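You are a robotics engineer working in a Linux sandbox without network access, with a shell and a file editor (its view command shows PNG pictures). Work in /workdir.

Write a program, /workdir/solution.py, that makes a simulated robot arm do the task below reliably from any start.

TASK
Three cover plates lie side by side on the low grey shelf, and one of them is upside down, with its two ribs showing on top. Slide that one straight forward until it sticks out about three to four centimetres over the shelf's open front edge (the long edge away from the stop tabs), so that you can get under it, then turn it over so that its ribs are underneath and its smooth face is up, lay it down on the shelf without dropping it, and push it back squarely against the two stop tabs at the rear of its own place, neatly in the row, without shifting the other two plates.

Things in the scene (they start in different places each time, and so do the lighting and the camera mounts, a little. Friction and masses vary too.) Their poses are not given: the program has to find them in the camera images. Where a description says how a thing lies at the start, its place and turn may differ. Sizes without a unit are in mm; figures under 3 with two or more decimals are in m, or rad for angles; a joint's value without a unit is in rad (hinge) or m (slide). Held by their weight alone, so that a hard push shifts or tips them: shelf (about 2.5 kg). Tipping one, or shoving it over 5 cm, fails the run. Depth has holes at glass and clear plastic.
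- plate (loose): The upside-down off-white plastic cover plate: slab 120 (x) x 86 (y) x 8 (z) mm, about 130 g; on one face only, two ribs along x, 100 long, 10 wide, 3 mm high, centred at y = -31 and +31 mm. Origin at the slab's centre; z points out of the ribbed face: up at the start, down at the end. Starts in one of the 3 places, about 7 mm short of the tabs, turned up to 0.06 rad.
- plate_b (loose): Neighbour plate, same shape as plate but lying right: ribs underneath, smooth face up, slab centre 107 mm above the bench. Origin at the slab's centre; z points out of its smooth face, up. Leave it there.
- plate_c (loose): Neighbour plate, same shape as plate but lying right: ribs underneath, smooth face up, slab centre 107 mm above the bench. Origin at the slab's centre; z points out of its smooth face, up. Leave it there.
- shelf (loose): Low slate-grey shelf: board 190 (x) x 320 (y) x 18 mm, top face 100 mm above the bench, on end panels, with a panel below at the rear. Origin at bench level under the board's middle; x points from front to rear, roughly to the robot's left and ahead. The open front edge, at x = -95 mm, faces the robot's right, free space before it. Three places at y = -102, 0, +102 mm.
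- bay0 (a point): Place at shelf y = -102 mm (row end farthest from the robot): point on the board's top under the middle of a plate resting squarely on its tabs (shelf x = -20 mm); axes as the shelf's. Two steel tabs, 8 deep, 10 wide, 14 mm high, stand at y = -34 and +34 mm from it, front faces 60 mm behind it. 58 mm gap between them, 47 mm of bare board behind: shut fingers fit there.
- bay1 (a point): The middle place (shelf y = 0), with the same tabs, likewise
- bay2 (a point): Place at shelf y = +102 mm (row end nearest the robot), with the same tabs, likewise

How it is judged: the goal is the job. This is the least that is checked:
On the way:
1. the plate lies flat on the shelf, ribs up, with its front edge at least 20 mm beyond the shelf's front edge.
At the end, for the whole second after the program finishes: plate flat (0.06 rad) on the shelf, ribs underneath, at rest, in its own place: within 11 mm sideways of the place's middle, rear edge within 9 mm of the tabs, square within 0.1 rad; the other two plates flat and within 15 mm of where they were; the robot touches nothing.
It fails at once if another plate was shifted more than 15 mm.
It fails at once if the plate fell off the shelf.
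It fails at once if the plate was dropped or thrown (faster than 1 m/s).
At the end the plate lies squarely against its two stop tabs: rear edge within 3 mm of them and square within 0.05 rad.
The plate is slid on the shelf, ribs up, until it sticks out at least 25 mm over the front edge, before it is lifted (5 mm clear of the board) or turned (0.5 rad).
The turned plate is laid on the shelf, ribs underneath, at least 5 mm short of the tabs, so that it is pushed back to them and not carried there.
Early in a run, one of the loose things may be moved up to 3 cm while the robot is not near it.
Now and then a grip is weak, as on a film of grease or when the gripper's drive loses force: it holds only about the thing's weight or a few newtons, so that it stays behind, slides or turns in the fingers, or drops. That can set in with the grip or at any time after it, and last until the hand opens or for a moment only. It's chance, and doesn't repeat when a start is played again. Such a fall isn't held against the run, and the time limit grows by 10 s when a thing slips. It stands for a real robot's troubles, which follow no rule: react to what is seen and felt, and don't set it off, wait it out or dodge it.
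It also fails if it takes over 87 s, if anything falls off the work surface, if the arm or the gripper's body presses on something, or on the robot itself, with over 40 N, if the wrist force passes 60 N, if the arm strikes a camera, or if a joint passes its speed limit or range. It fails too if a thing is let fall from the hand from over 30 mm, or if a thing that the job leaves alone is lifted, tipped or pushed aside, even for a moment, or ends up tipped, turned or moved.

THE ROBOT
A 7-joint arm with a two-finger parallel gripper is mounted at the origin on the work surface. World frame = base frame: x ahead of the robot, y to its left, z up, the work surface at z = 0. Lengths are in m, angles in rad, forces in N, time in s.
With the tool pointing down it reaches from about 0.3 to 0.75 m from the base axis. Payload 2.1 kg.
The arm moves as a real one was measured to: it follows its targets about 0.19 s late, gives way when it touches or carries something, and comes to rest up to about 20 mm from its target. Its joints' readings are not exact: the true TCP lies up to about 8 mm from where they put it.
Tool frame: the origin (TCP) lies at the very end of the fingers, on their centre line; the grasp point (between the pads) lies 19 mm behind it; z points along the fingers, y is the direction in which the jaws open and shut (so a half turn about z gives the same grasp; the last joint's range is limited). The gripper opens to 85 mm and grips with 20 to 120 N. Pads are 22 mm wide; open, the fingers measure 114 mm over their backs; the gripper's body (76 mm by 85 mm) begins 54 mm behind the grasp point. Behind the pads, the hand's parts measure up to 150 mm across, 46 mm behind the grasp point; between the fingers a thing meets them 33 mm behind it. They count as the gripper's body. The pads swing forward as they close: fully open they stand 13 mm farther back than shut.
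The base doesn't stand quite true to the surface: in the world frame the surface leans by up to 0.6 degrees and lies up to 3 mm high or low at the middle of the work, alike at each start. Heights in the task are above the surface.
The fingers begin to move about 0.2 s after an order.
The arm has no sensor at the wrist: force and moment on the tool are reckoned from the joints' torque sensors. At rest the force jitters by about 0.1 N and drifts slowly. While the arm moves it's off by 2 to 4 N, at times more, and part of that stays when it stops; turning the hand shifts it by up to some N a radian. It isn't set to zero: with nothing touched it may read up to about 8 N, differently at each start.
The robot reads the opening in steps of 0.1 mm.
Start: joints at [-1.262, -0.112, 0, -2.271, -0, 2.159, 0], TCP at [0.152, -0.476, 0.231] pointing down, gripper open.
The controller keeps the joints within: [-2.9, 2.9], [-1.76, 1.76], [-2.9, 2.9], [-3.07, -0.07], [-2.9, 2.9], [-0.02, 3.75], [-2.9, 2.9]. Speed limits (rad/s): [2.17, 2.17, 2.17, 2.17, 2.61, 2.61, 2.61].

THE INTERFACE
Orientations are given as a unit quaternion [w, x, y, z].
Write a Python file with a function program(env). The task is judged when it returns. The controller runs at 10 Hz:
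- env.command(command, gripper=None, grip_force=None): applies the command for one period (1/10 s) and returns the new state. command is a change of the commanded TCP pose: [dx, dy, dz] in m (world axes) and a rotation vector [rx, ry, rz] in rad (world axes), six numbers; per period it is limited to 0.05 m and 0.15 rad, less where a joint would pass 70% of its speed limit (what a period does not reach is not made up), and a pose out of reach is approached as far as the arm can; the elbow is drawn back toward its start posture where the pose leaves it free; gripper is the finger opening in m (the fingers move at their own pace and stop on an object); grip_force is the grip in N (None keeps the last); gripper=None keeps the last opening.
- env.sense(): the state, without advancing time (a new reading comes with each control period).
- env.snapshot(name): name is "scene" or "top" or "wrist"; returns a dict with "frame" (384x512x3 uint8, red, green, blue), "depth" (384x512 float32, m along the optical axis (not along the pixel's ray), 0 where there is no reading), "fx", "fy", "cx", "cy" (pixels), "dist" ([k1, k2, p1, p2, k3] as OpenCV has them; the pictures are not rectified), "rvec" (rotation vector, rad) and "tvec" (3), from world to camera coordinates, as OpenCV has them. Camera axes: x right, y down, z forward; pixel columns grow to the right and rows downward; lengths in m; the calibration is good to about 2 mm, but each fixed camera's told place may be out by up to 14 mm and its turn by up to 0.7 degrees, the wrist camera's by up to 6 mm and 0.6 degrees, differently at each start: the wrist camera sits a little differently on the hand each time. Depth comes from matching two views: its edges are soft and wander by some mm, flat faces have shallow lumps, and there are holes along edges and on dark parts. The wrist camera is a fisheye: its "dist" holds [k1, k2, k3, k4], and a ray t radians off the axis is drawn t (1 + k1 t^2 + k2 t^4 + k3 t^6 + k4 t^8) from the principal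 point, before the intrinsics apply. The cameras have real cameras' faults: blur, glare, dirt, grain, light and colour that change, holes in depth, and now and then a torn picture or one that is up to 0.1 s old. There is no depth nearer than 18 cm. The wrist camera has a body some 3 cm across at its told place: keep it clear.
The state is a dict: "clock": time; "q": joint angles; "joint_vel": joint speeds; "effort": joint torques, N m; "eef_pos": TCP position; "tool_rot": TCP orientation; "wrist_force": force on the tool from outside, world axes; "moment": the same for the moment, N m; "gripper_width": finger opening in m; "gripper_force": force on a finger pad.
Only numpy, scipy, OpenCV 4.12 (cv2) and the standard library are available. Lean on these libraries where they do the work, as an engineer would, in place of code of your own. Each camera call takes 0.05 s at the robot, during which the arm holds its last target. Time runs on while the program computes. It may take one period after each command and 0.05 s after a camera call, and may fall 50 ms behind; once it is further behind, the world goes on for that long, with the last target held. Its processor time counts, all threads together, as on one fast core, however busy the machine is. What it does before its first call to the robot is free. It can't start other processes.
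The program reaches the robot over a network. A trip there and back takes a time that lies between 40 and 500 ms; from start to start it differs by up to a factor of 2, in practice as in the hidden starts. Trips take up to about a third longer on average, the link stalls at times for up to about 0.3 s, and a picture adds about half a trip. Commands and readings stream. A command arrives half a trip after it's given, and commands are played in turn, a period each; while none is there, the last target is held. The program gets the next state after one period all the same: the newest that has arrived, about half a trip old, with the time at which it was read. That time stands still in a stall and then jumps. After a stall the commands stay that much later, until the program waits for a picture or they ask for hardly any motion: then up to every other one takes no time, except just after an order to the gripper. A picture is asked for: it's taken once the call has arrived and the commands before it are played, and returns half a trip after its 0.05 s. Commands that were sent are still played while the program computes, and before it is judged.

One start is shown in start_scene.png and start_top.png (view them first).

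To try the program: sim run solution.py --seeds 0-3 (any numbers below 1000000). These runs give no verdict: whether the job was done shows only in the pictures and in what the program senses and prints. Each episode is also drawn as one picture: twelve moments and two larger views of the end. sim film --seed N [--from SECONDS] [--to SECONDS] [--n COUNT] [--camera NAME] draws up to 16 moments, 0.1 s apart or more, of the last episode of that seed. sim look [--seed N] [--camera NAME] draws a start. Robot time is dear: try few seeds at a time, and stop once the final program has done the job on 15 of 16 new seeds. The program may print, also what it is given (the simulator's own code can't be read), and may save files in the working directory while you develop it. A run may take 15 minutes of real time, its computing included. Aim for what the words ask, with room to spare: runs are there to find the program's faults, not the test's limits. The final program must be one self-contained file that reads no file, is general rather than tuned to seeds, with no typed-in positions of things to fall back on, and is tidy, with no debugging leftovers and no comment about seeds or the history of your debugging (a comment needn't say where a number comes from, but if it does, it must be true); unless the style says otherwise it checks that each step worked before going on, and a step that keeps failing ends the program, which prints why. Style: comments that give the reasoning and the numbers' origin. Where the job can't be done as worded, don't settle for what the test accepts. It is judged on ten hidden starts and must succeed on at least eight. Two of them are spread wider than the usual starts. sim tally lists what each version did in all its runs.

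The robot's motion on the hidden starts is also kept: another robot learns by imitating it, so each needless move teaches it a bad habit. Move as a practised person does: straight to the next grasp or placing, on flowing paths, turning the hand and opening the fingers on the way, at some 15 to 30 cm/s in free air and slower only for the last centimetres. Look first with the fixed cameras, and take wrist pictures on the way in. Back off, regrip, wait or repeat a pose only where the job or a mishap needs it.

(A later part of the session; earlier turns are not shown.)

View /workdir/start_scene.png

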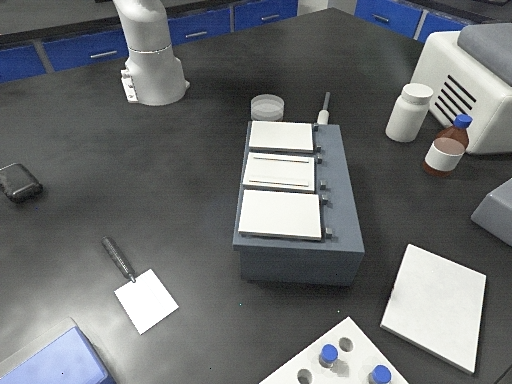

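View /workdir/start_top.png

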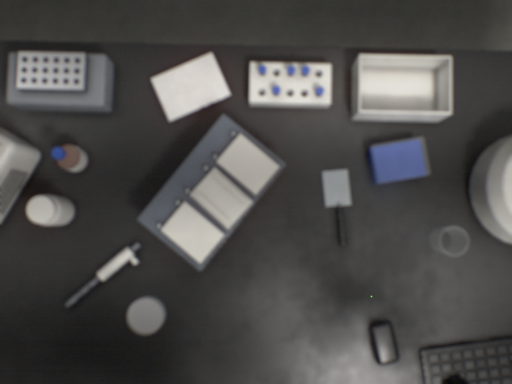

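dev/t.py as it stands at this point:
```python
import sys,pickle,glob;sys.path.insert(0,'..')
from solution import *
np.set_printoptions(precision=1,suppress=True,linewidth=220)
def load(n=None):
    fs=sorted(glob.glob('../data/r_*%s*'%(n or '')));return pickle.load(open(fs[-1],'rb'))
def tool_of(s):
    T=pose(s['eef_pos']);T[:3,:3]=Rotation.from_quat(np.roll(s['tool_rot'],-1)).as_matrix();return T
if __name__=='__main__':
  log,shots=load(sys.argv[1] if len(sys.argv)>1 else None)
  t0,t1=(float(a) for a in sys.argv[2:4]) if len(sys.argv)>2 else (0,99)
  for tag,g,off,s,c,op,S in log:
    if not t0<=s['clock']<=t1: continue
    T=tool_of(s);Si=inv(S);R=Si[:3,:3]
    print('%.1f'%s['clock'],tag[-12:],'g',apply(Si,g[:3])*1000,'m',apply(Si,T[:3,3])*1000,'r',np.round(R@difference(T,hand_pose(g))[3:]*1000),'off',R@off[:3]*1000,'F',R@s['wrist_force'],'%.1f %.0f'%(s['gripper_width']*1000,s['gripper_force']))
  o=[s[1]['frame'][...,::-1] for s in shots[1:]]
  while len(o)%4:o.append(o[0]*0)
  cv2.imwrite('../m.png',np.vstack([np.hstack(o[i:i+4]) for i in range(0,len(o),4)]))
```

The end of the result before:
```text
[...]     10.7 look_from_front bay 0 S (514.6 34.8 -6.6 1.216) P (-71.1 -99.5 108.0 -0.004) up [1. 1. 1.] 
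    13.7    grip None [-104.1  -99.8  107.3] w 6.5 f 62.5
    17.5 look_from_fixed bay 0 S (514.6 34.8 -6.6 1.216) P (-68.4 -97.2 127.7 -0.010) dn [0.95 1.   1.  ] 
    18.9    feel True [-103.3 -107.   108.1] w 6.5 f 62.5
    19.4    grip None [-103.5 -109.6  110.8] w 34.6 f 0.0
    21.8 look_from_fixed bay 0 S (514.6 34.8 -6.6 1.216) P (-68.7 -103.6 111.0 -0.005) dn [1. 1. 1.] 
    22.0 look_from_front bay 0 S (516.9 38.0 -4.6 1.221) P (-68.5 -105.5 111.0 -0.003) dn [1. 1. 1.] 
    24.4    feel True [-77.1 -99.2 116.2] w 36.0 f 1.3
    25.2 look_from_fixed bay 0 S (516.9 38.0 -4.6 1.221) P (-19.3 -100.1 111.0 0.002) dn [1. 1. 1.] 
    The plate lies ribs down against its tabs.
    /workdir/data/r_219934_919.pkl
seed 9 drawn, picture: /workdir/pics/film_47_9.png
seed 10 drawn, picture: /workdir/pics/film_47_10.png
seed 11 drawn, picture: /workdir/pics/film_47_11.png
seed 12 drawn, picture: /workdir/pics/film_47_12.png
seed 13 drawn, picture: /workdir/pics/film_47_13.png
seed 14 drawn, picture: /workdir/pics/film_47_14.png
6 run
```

```bash
cd /workdir; grep -n -A1 "^seed" dev/runs.txt | grep -v drawn | cut -c1-220 | head -70; cat dev/fl.py; ls data | head -80
```

View /workdir/pics/film_41_8.png

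```text
1:seed 1: ran (11.25 s)
2-  peaks (forces smoothed over 0.04 s; joint_speed as a share of its limit): {'wrist_N': 14.26, 'joint_speed': 0.45}
--
11-1 run
12:seed 1: ran (26.19 s, 0.41 s of it while the program computed)
13-  peaks (forces smoothed over 0.04 s; joint_speed as a share of its limit): {'wrist_N': 14.4, 'joint_speed': 0.49}
--
29:seed 2: ran (25.98 s, 0.32 s of it while the program computed)
30-  peaks (forces smoothed over 0.04 s; joint_speed as a share of its limit): {'wrist_N': 18.2, 'joint_speed': 0.52}
--
48-2 run
49:seed 3: ran (10.07 s, 0.12 s of it while the program computed)
50-  peaks (forces smoothed over 0.04 s; joint_speed as a share of its limit): {'wrist_N': 11.64, 'joint_speed': 0.25}
--
57:seed 4: ran (27.19 s, 0.3 s of it while the program computed)
58-  peaks (forces smoothed over 0.04 s; joint_speed as a share of its limit): {'wrist_N': 13.02, 'joint_speed': 0.5}
--
74:seed 5: ran (26.67 s, 0.38 s of it while the program computed)
75-  peaks (forces smoothed over 0.04 s; joint_speed as a share of its limit): {'wrist_N': 9.88, 'joint_speed': 0.51}
--
94-3 run
95:seed 3: ran (27.04 s, 0.53 s of it while the program computed)
96-  peaks (forces smoothed over 0.04 s; joint_speed as a share of its limit): {'wrist_N': 10.5, 'joint_speed': 0.51}
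--
113:seed 6: ran (27.62 s, 0.5 s of it while the program computed)
114-  peaks (forces smoothed over 0.04 s; joint_speed as a share of its limit): {'wrist_N': 10.39, 'joint_speed': 0.48}
--
131:seed 7: ran (27.62 s, 0.38 s of it while the program computed)
132-  peaks (forces smoothed over 0.04 s; joint_speed as a share of its limit): {'wrist_N': 8.39, 'joint_speed': 0.59}
--
149:seed 8: ran (27.31 s, 0.61 s of it while the program computed)
150-  peaks (forces smoothed over 0.04 s; joint_speed as a share of its limit): {'wrist_N': 8.32, 'joint_speed': 0.49}
--
171-4 run
172:seed 9: ran (26.76 s, 0.44 s of it while the program computed)
173-  peaks (forces smoothed over 0.04 s; joint_speed as a share of its limit): {'wrist_N': 9.29, 'joint_speed': 0.49}
--
190:seed 10: stopped at 13.43 s: the arm or the gripper's body pressed on something with over 40 N (gripper body/arm wrist3 on tip_box_c1) (13.43 s, 0.27 s of it while the program computed)
191-  peaks (forces smoothed over 0.04 s; joint_speed as a share of its limit): {'wrist_N': 41.87, 'joint_speed': 0.41}
--
199:seed 11: ran (26.05 s, 0.36 s of it while the program computed)
200-  peaks (forces smoothed over 0.04 s; joint_speed as a share of its limit): {'wrist_N': 10.67, 'joint_speed': 0.5}
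--
217:seed 12: ran (28.32 s, 0.46 s of it while the program computed)
218-  peaks (forces smoothed over 0.04 s; joint_speed as a share of its limit): {'wrist_N': 9.14, 'joint_speed': 0.51}
--
235:seed 13: ran (28.2 s, 0.41 s of it while the program computed)
236-  peaks (forces smoothed over 0.04 s; joint_speed as a share of its limit): {'wrist_N': 9.29, 'joint_speed': 0.5}
--
253:seed 14: ran (26.68 s, 0.56 s of it while the program computed)
254-  peaks (forces smoothed over 0.04 s; joint_speed as a share of its limit): {'wrist_N': 8.01, 'joint_speed': 0.5}
--
277-6 run
from t import *
import solution,time
class E:
    def __init__(s,d):s.d=d;s.n=0
    def sense(s):return s.d['s']
    def snapshot(s,n):s.n+=1;return s.d[n]
rc=rib_contrast;L=[]
solution.rib_contrast=lambda *a:(L.append(rc(*a)),L[-1])[1]
for f in sorted(glob.glob('../data/g_*')):
    e=E(pickle.load(open(f,'rb')));j=Job(e);t=time.process_time()
    try:j.first_look()
    except Failure as x:print(x,f,L[-3:]);continue
    print(f[-10:],e.n,'%.2f'%(time.process_time()-t),j.bay,j.shelf[:3,3]*1000,'%.0f'%np.degrees(yaw_of(j.shelf)),np.array(sorted(L[-3:]))*100,*[np.r_[(F[:2,3]-(0,y))*1000,yaw_of(F)*100] for F,y in zip(j.faces,BAY_Y)])
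e_1799218634384.pkl
g_1799218406609.pkl
g_1799218406619.pkl
g_1799218406745.pkl
g_1799218407291.pkl
g_1799218410499.pkl
g_1799218410542.pkl
g_1799219136401.pkl
g_1799219136415.pkl
g_1799219136459.pkl
g_1799219136486.pkl
g_1799219140601.pkl
g_1799219140635.pkl
g_1799219140699.pkl
g_1799219140716.pkl
g_1799219144765.pkl
g_1799219144786.pkl
g_1799219144792.pkl
g_1799219144905.pkl
g_1799219149113.pkl
g_1799219149161.pkl
g_1799219149271.pkl
g_1799219149385.pkl
g_1799219153345.pkl
g_1799219153397.pkl
g_1799219153482.pkl
g_1799219153656.pkl
g_1799219157713.pkl
g_1799219157720.pkl
g_1799219157783.pkl
g_1799219157818.pkl
r_219159_277.pkl
r_219493_130.pkl
r_219493_514.pkl
r_219719_386.pkl
r_219719_50.pkl
r_219719_603.pkl
r_219808_138.pkl
r_219808_273.pkl
r_219808_611.pkl
r_219808_622.pkl
r_219912_173.pkl
r_219912_308.pkl
r_219912_355.pkl
r_219912_806.pkl
r_219925_803.pkl
r_219934_919.pkl
```

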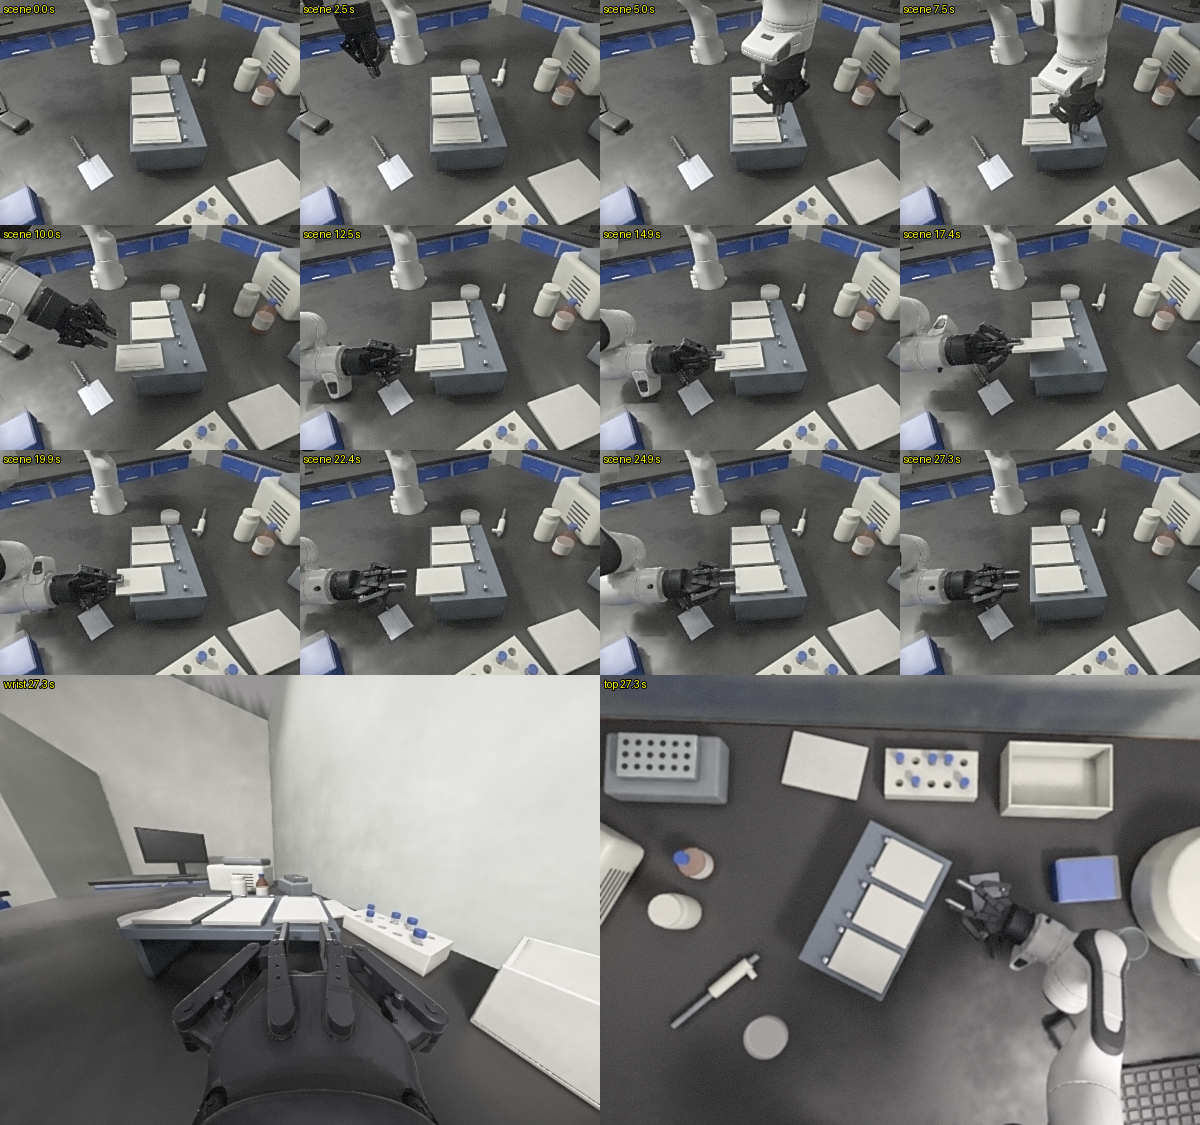

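```bash
cd /workdir/dev; cat > df.py <<'E'
from t import *
o=[]
for f in sorted(glob.glob('../data/r_219[89]*')):
    log,shots=pickle.load(open(f,'rb'))
    sc=[s[1]['frame'][...,::-1] for s in shots if s[0]=='scene']
    a,b=sc[0],sc[-1]
    im=np.dstack([cv2.cvtColor(a,6),cv2.cvtColor(b,6),cv2.cvtColor(b,6)]);cv2.putText(im,f[-14:],(5,20),0,.6,(0,255,255));o.append(im)
while len(o)%4:o.append(o[0]*0)
cv2.imwrite('../m.png',np.vstack([np.hstack(o[i:i+4]) for i in range(0,len(o),4)]))
E
python3 df.py
cat > hm.py <<'E'
from t import *
from fl import E
E
cat > hm.py <<'E'
from t import *
class E:
    def __init__(s,d):s.d=d;s.n=0
    def sense(s):return s.d['s']
    def snapshot(s,n):s.n+=1;return s.d[n]
o=[]
for f in sorted(glob.glob('../data/g_*')):
    d=pickle.load(open(f,'rb'));j=Job(E(d));j.first_look();S=j.seen['top'];p=Picture(d['top'])
    x,y=np.meshgrid(np.arange(-.65,.12,.0025),np.arange(.3,-.35,-.0025))
    uv=p.pixels(apply(S,np.stack([x,y,x*0+.05],-1)))
    im=cv2.remap(d['top']['frame'][...,::-1].copy(),uv.astype(np.float32),None,1)
    c=apply(inv(S),p.cloud(1));c=c[(c[:,2]>.025)&(c[:,0]<-.12)&(c[:,0]>-.64)&(c[:,1]<.29)&(c[:,1]>-.34)]
    for q in c[np.argsort(c[:,2])][::3]:
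        im[int((.3-q[1])/.0025),int((q[0]+.65)/.0025)]=(0,255,0) if q[2]<.05 else (0,255,255) if q[2]<.07 else (0,0,255)
    for b in BAY_Y: cv2.line(im,(int((.65-.3)/.0025),int((.3-b)/.0025)),(int((.65-.42)/.0025),int((.3-b)/.0025)),(255,0,255),1)
    o.append(im)
cv2.imwrite('../m2.png',np.vstack([np.hstack(o[i:i+6]) for i in range(0,len(o),6)]))
E
python3 hm.py
```

View /workdir/m.png

View /workdir/m2.png

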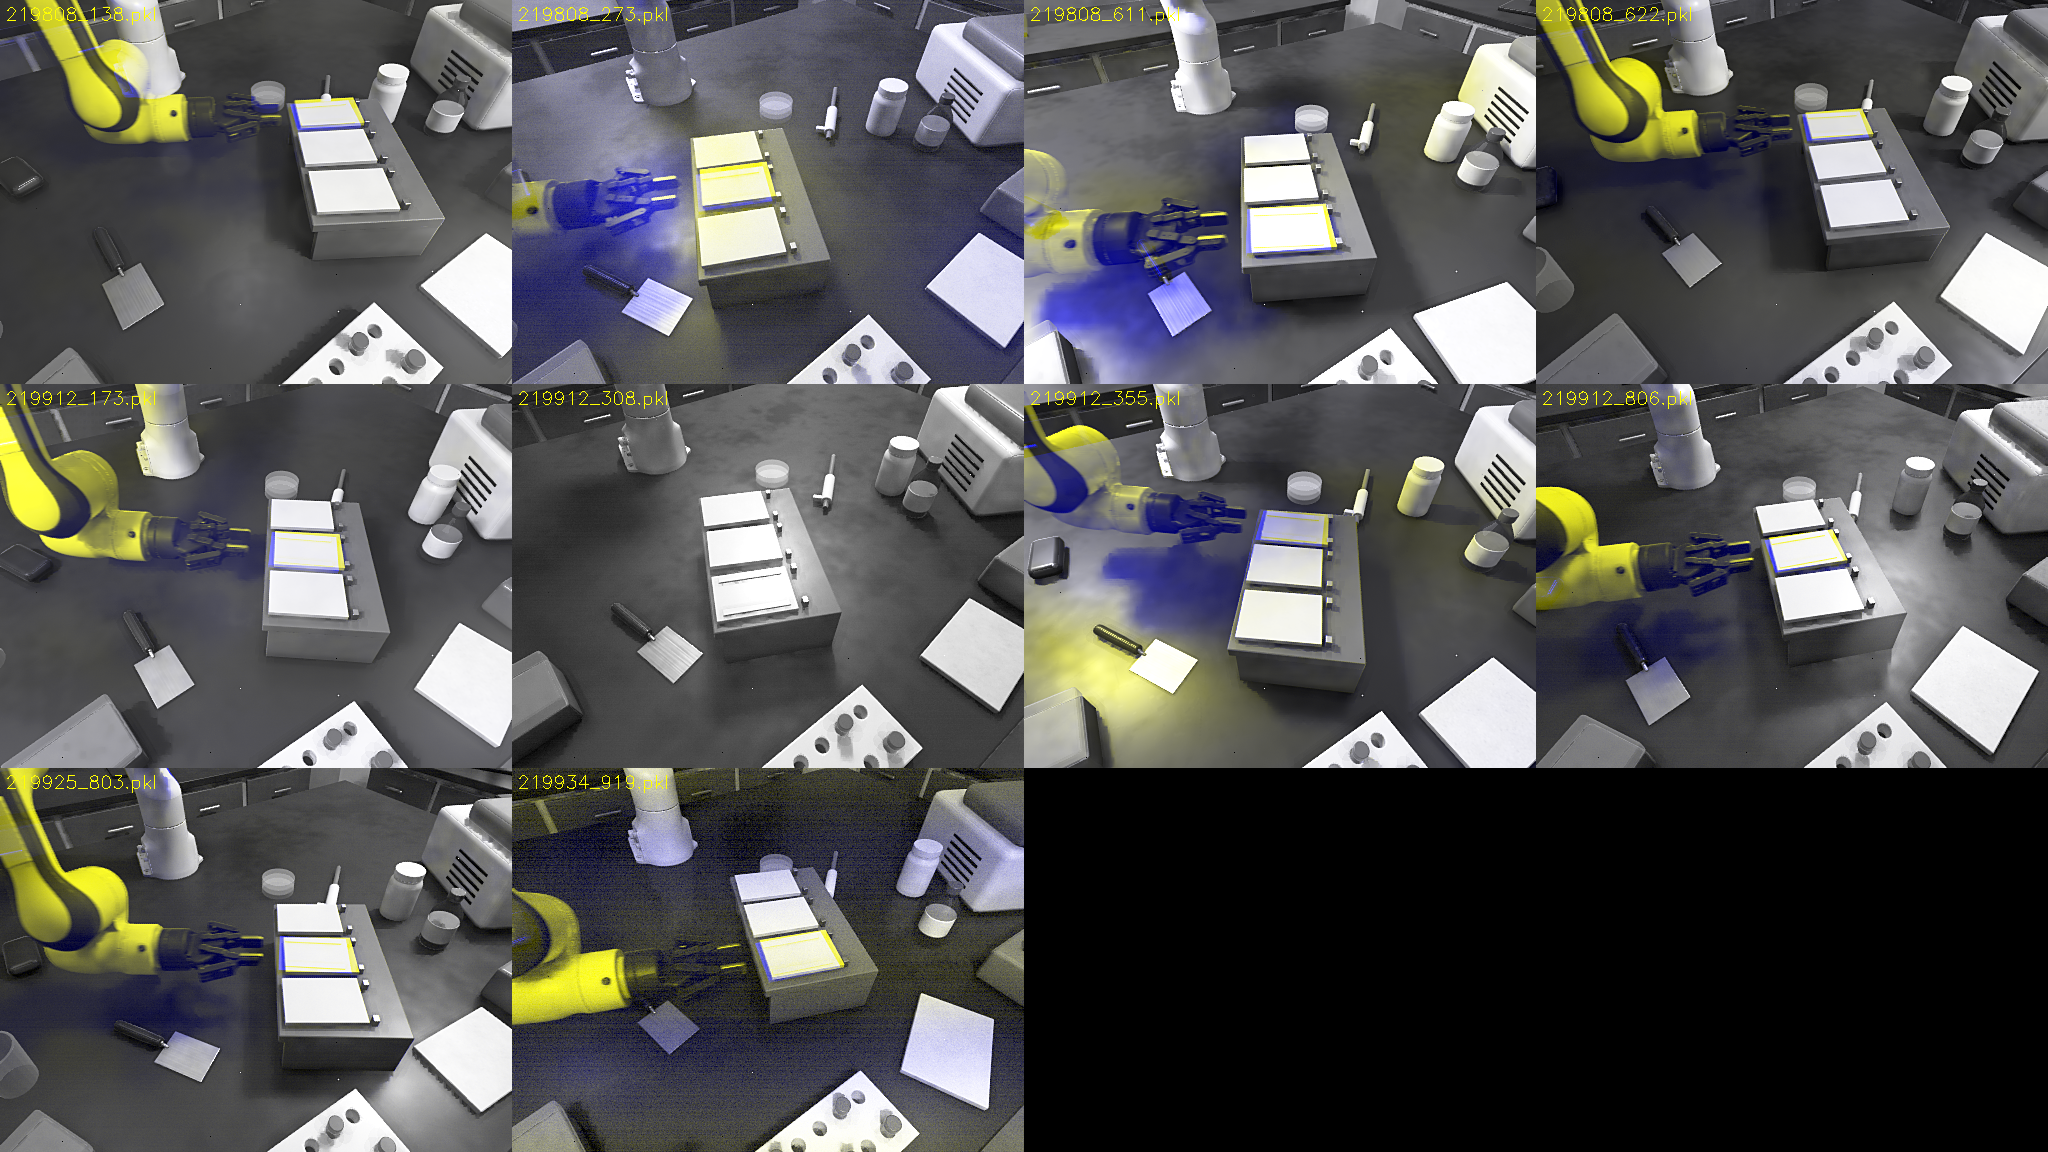

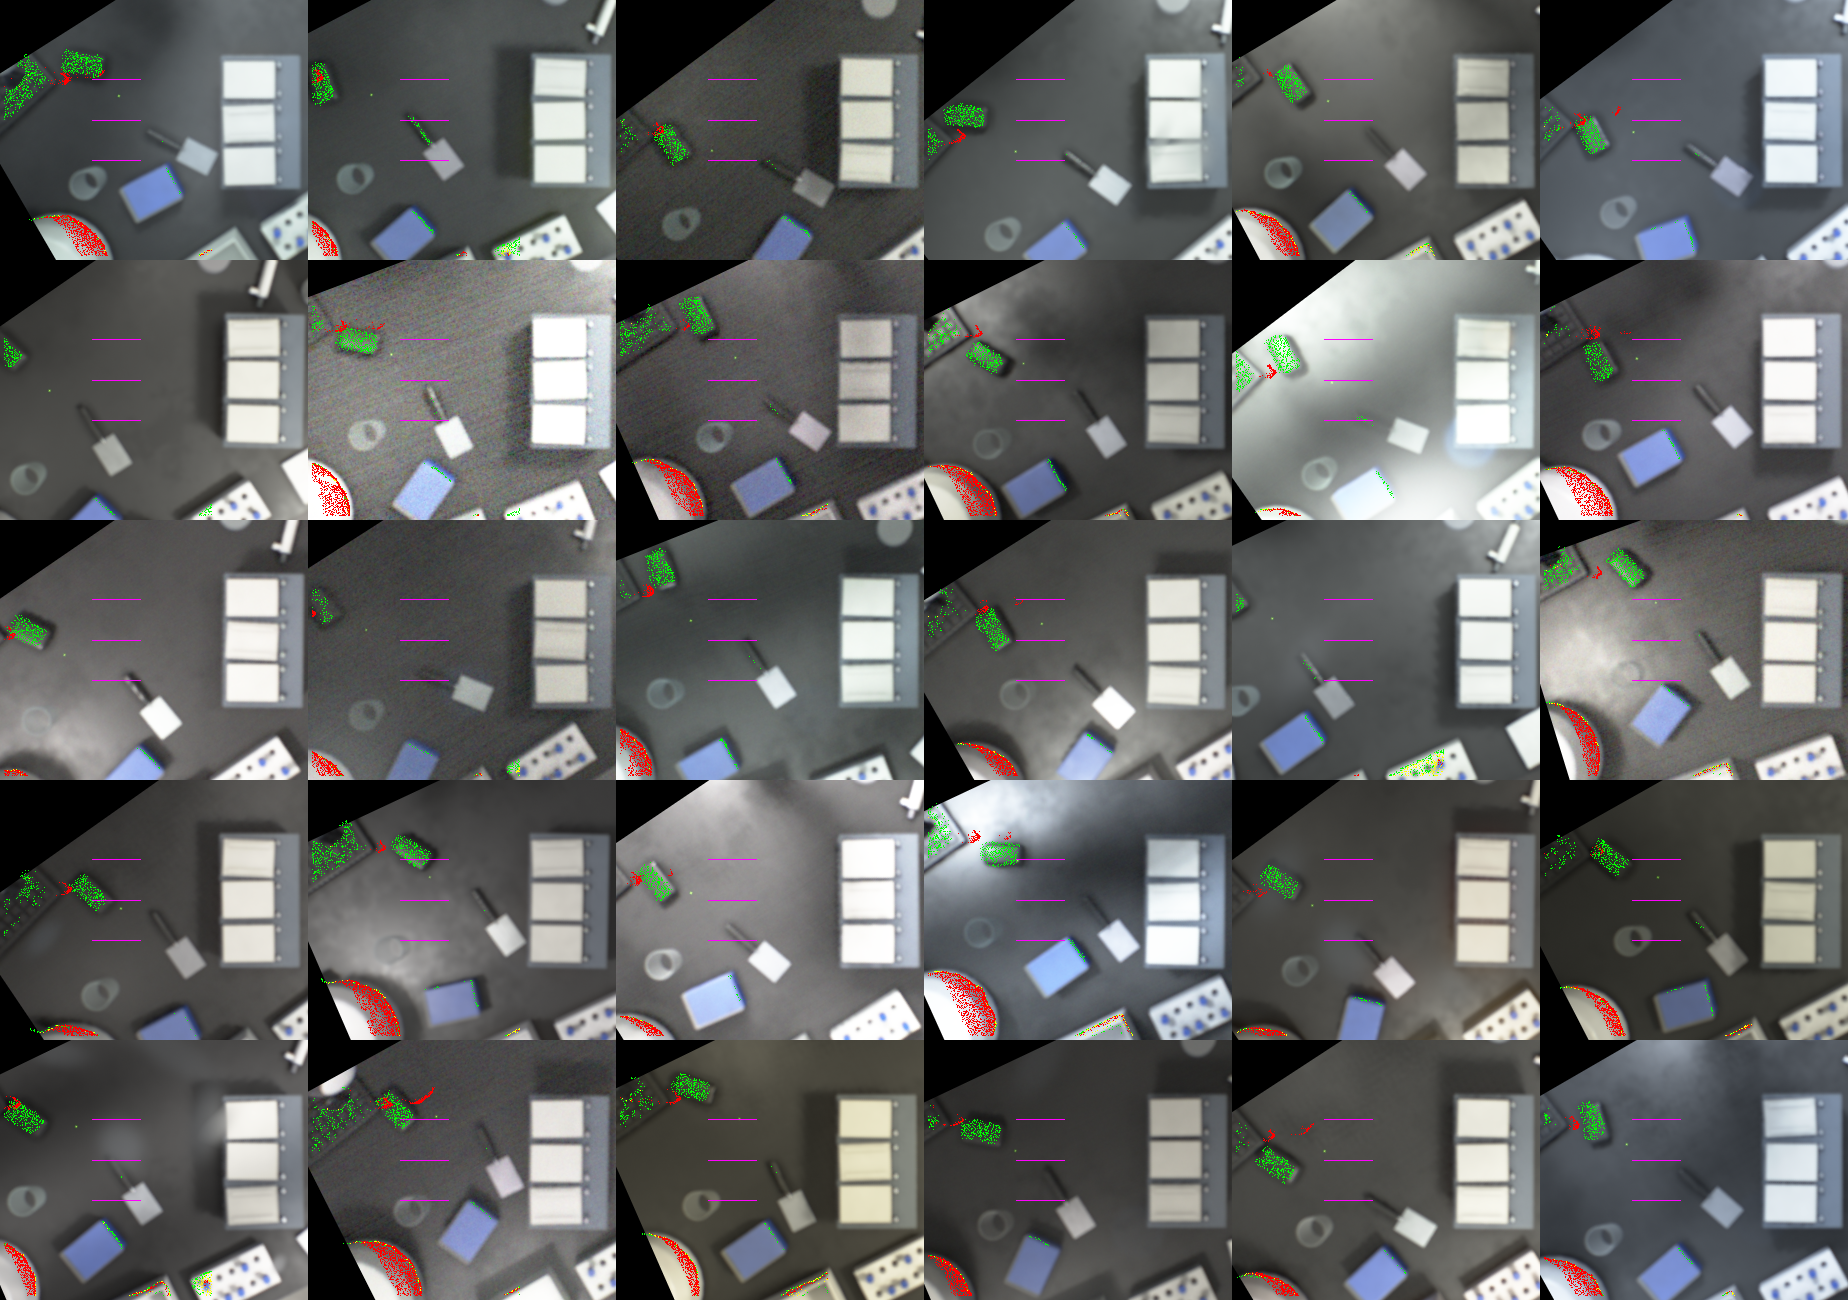

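```bash
cd /workdir/dev; cat > bk.py <<'E'
from t import *
log,shots=load('219808_611')
tops=[s[1]['frame'][...,::-1] for s in shots if s[0]=='top']
o=[cv2.resize(t[130:280,362:512],None,fx=3.4,fy=3.4)[:384+126,:510] for t in tops]
log,shots=load('219925_803')
sc=[s[1] for s in shots if s[0]=='scene'][0];tp=[s[1] for s in shots if s[0]=='top'][0]
o.append(cv2.resize(sc['frame'][234:384,0:150,::-1],None,fx=3.4,fy=3.4,interpolation=2));o.append(cv2.resize(tp['frame'][130:280,362:512,::-1],None,fx=3.4,fy=3.4,interpolation=2))
cv2.imwrite('../m.png',np.hstack(o))
for s in (sc,tp): print(inv(Picture(s).view)[:3,3]*1000)
E
python3 bk.py
```

View /workdir/m.png

```text
[ 893.6 -278.7  506.3]
[ 508.   -70.1 1256.9]
```

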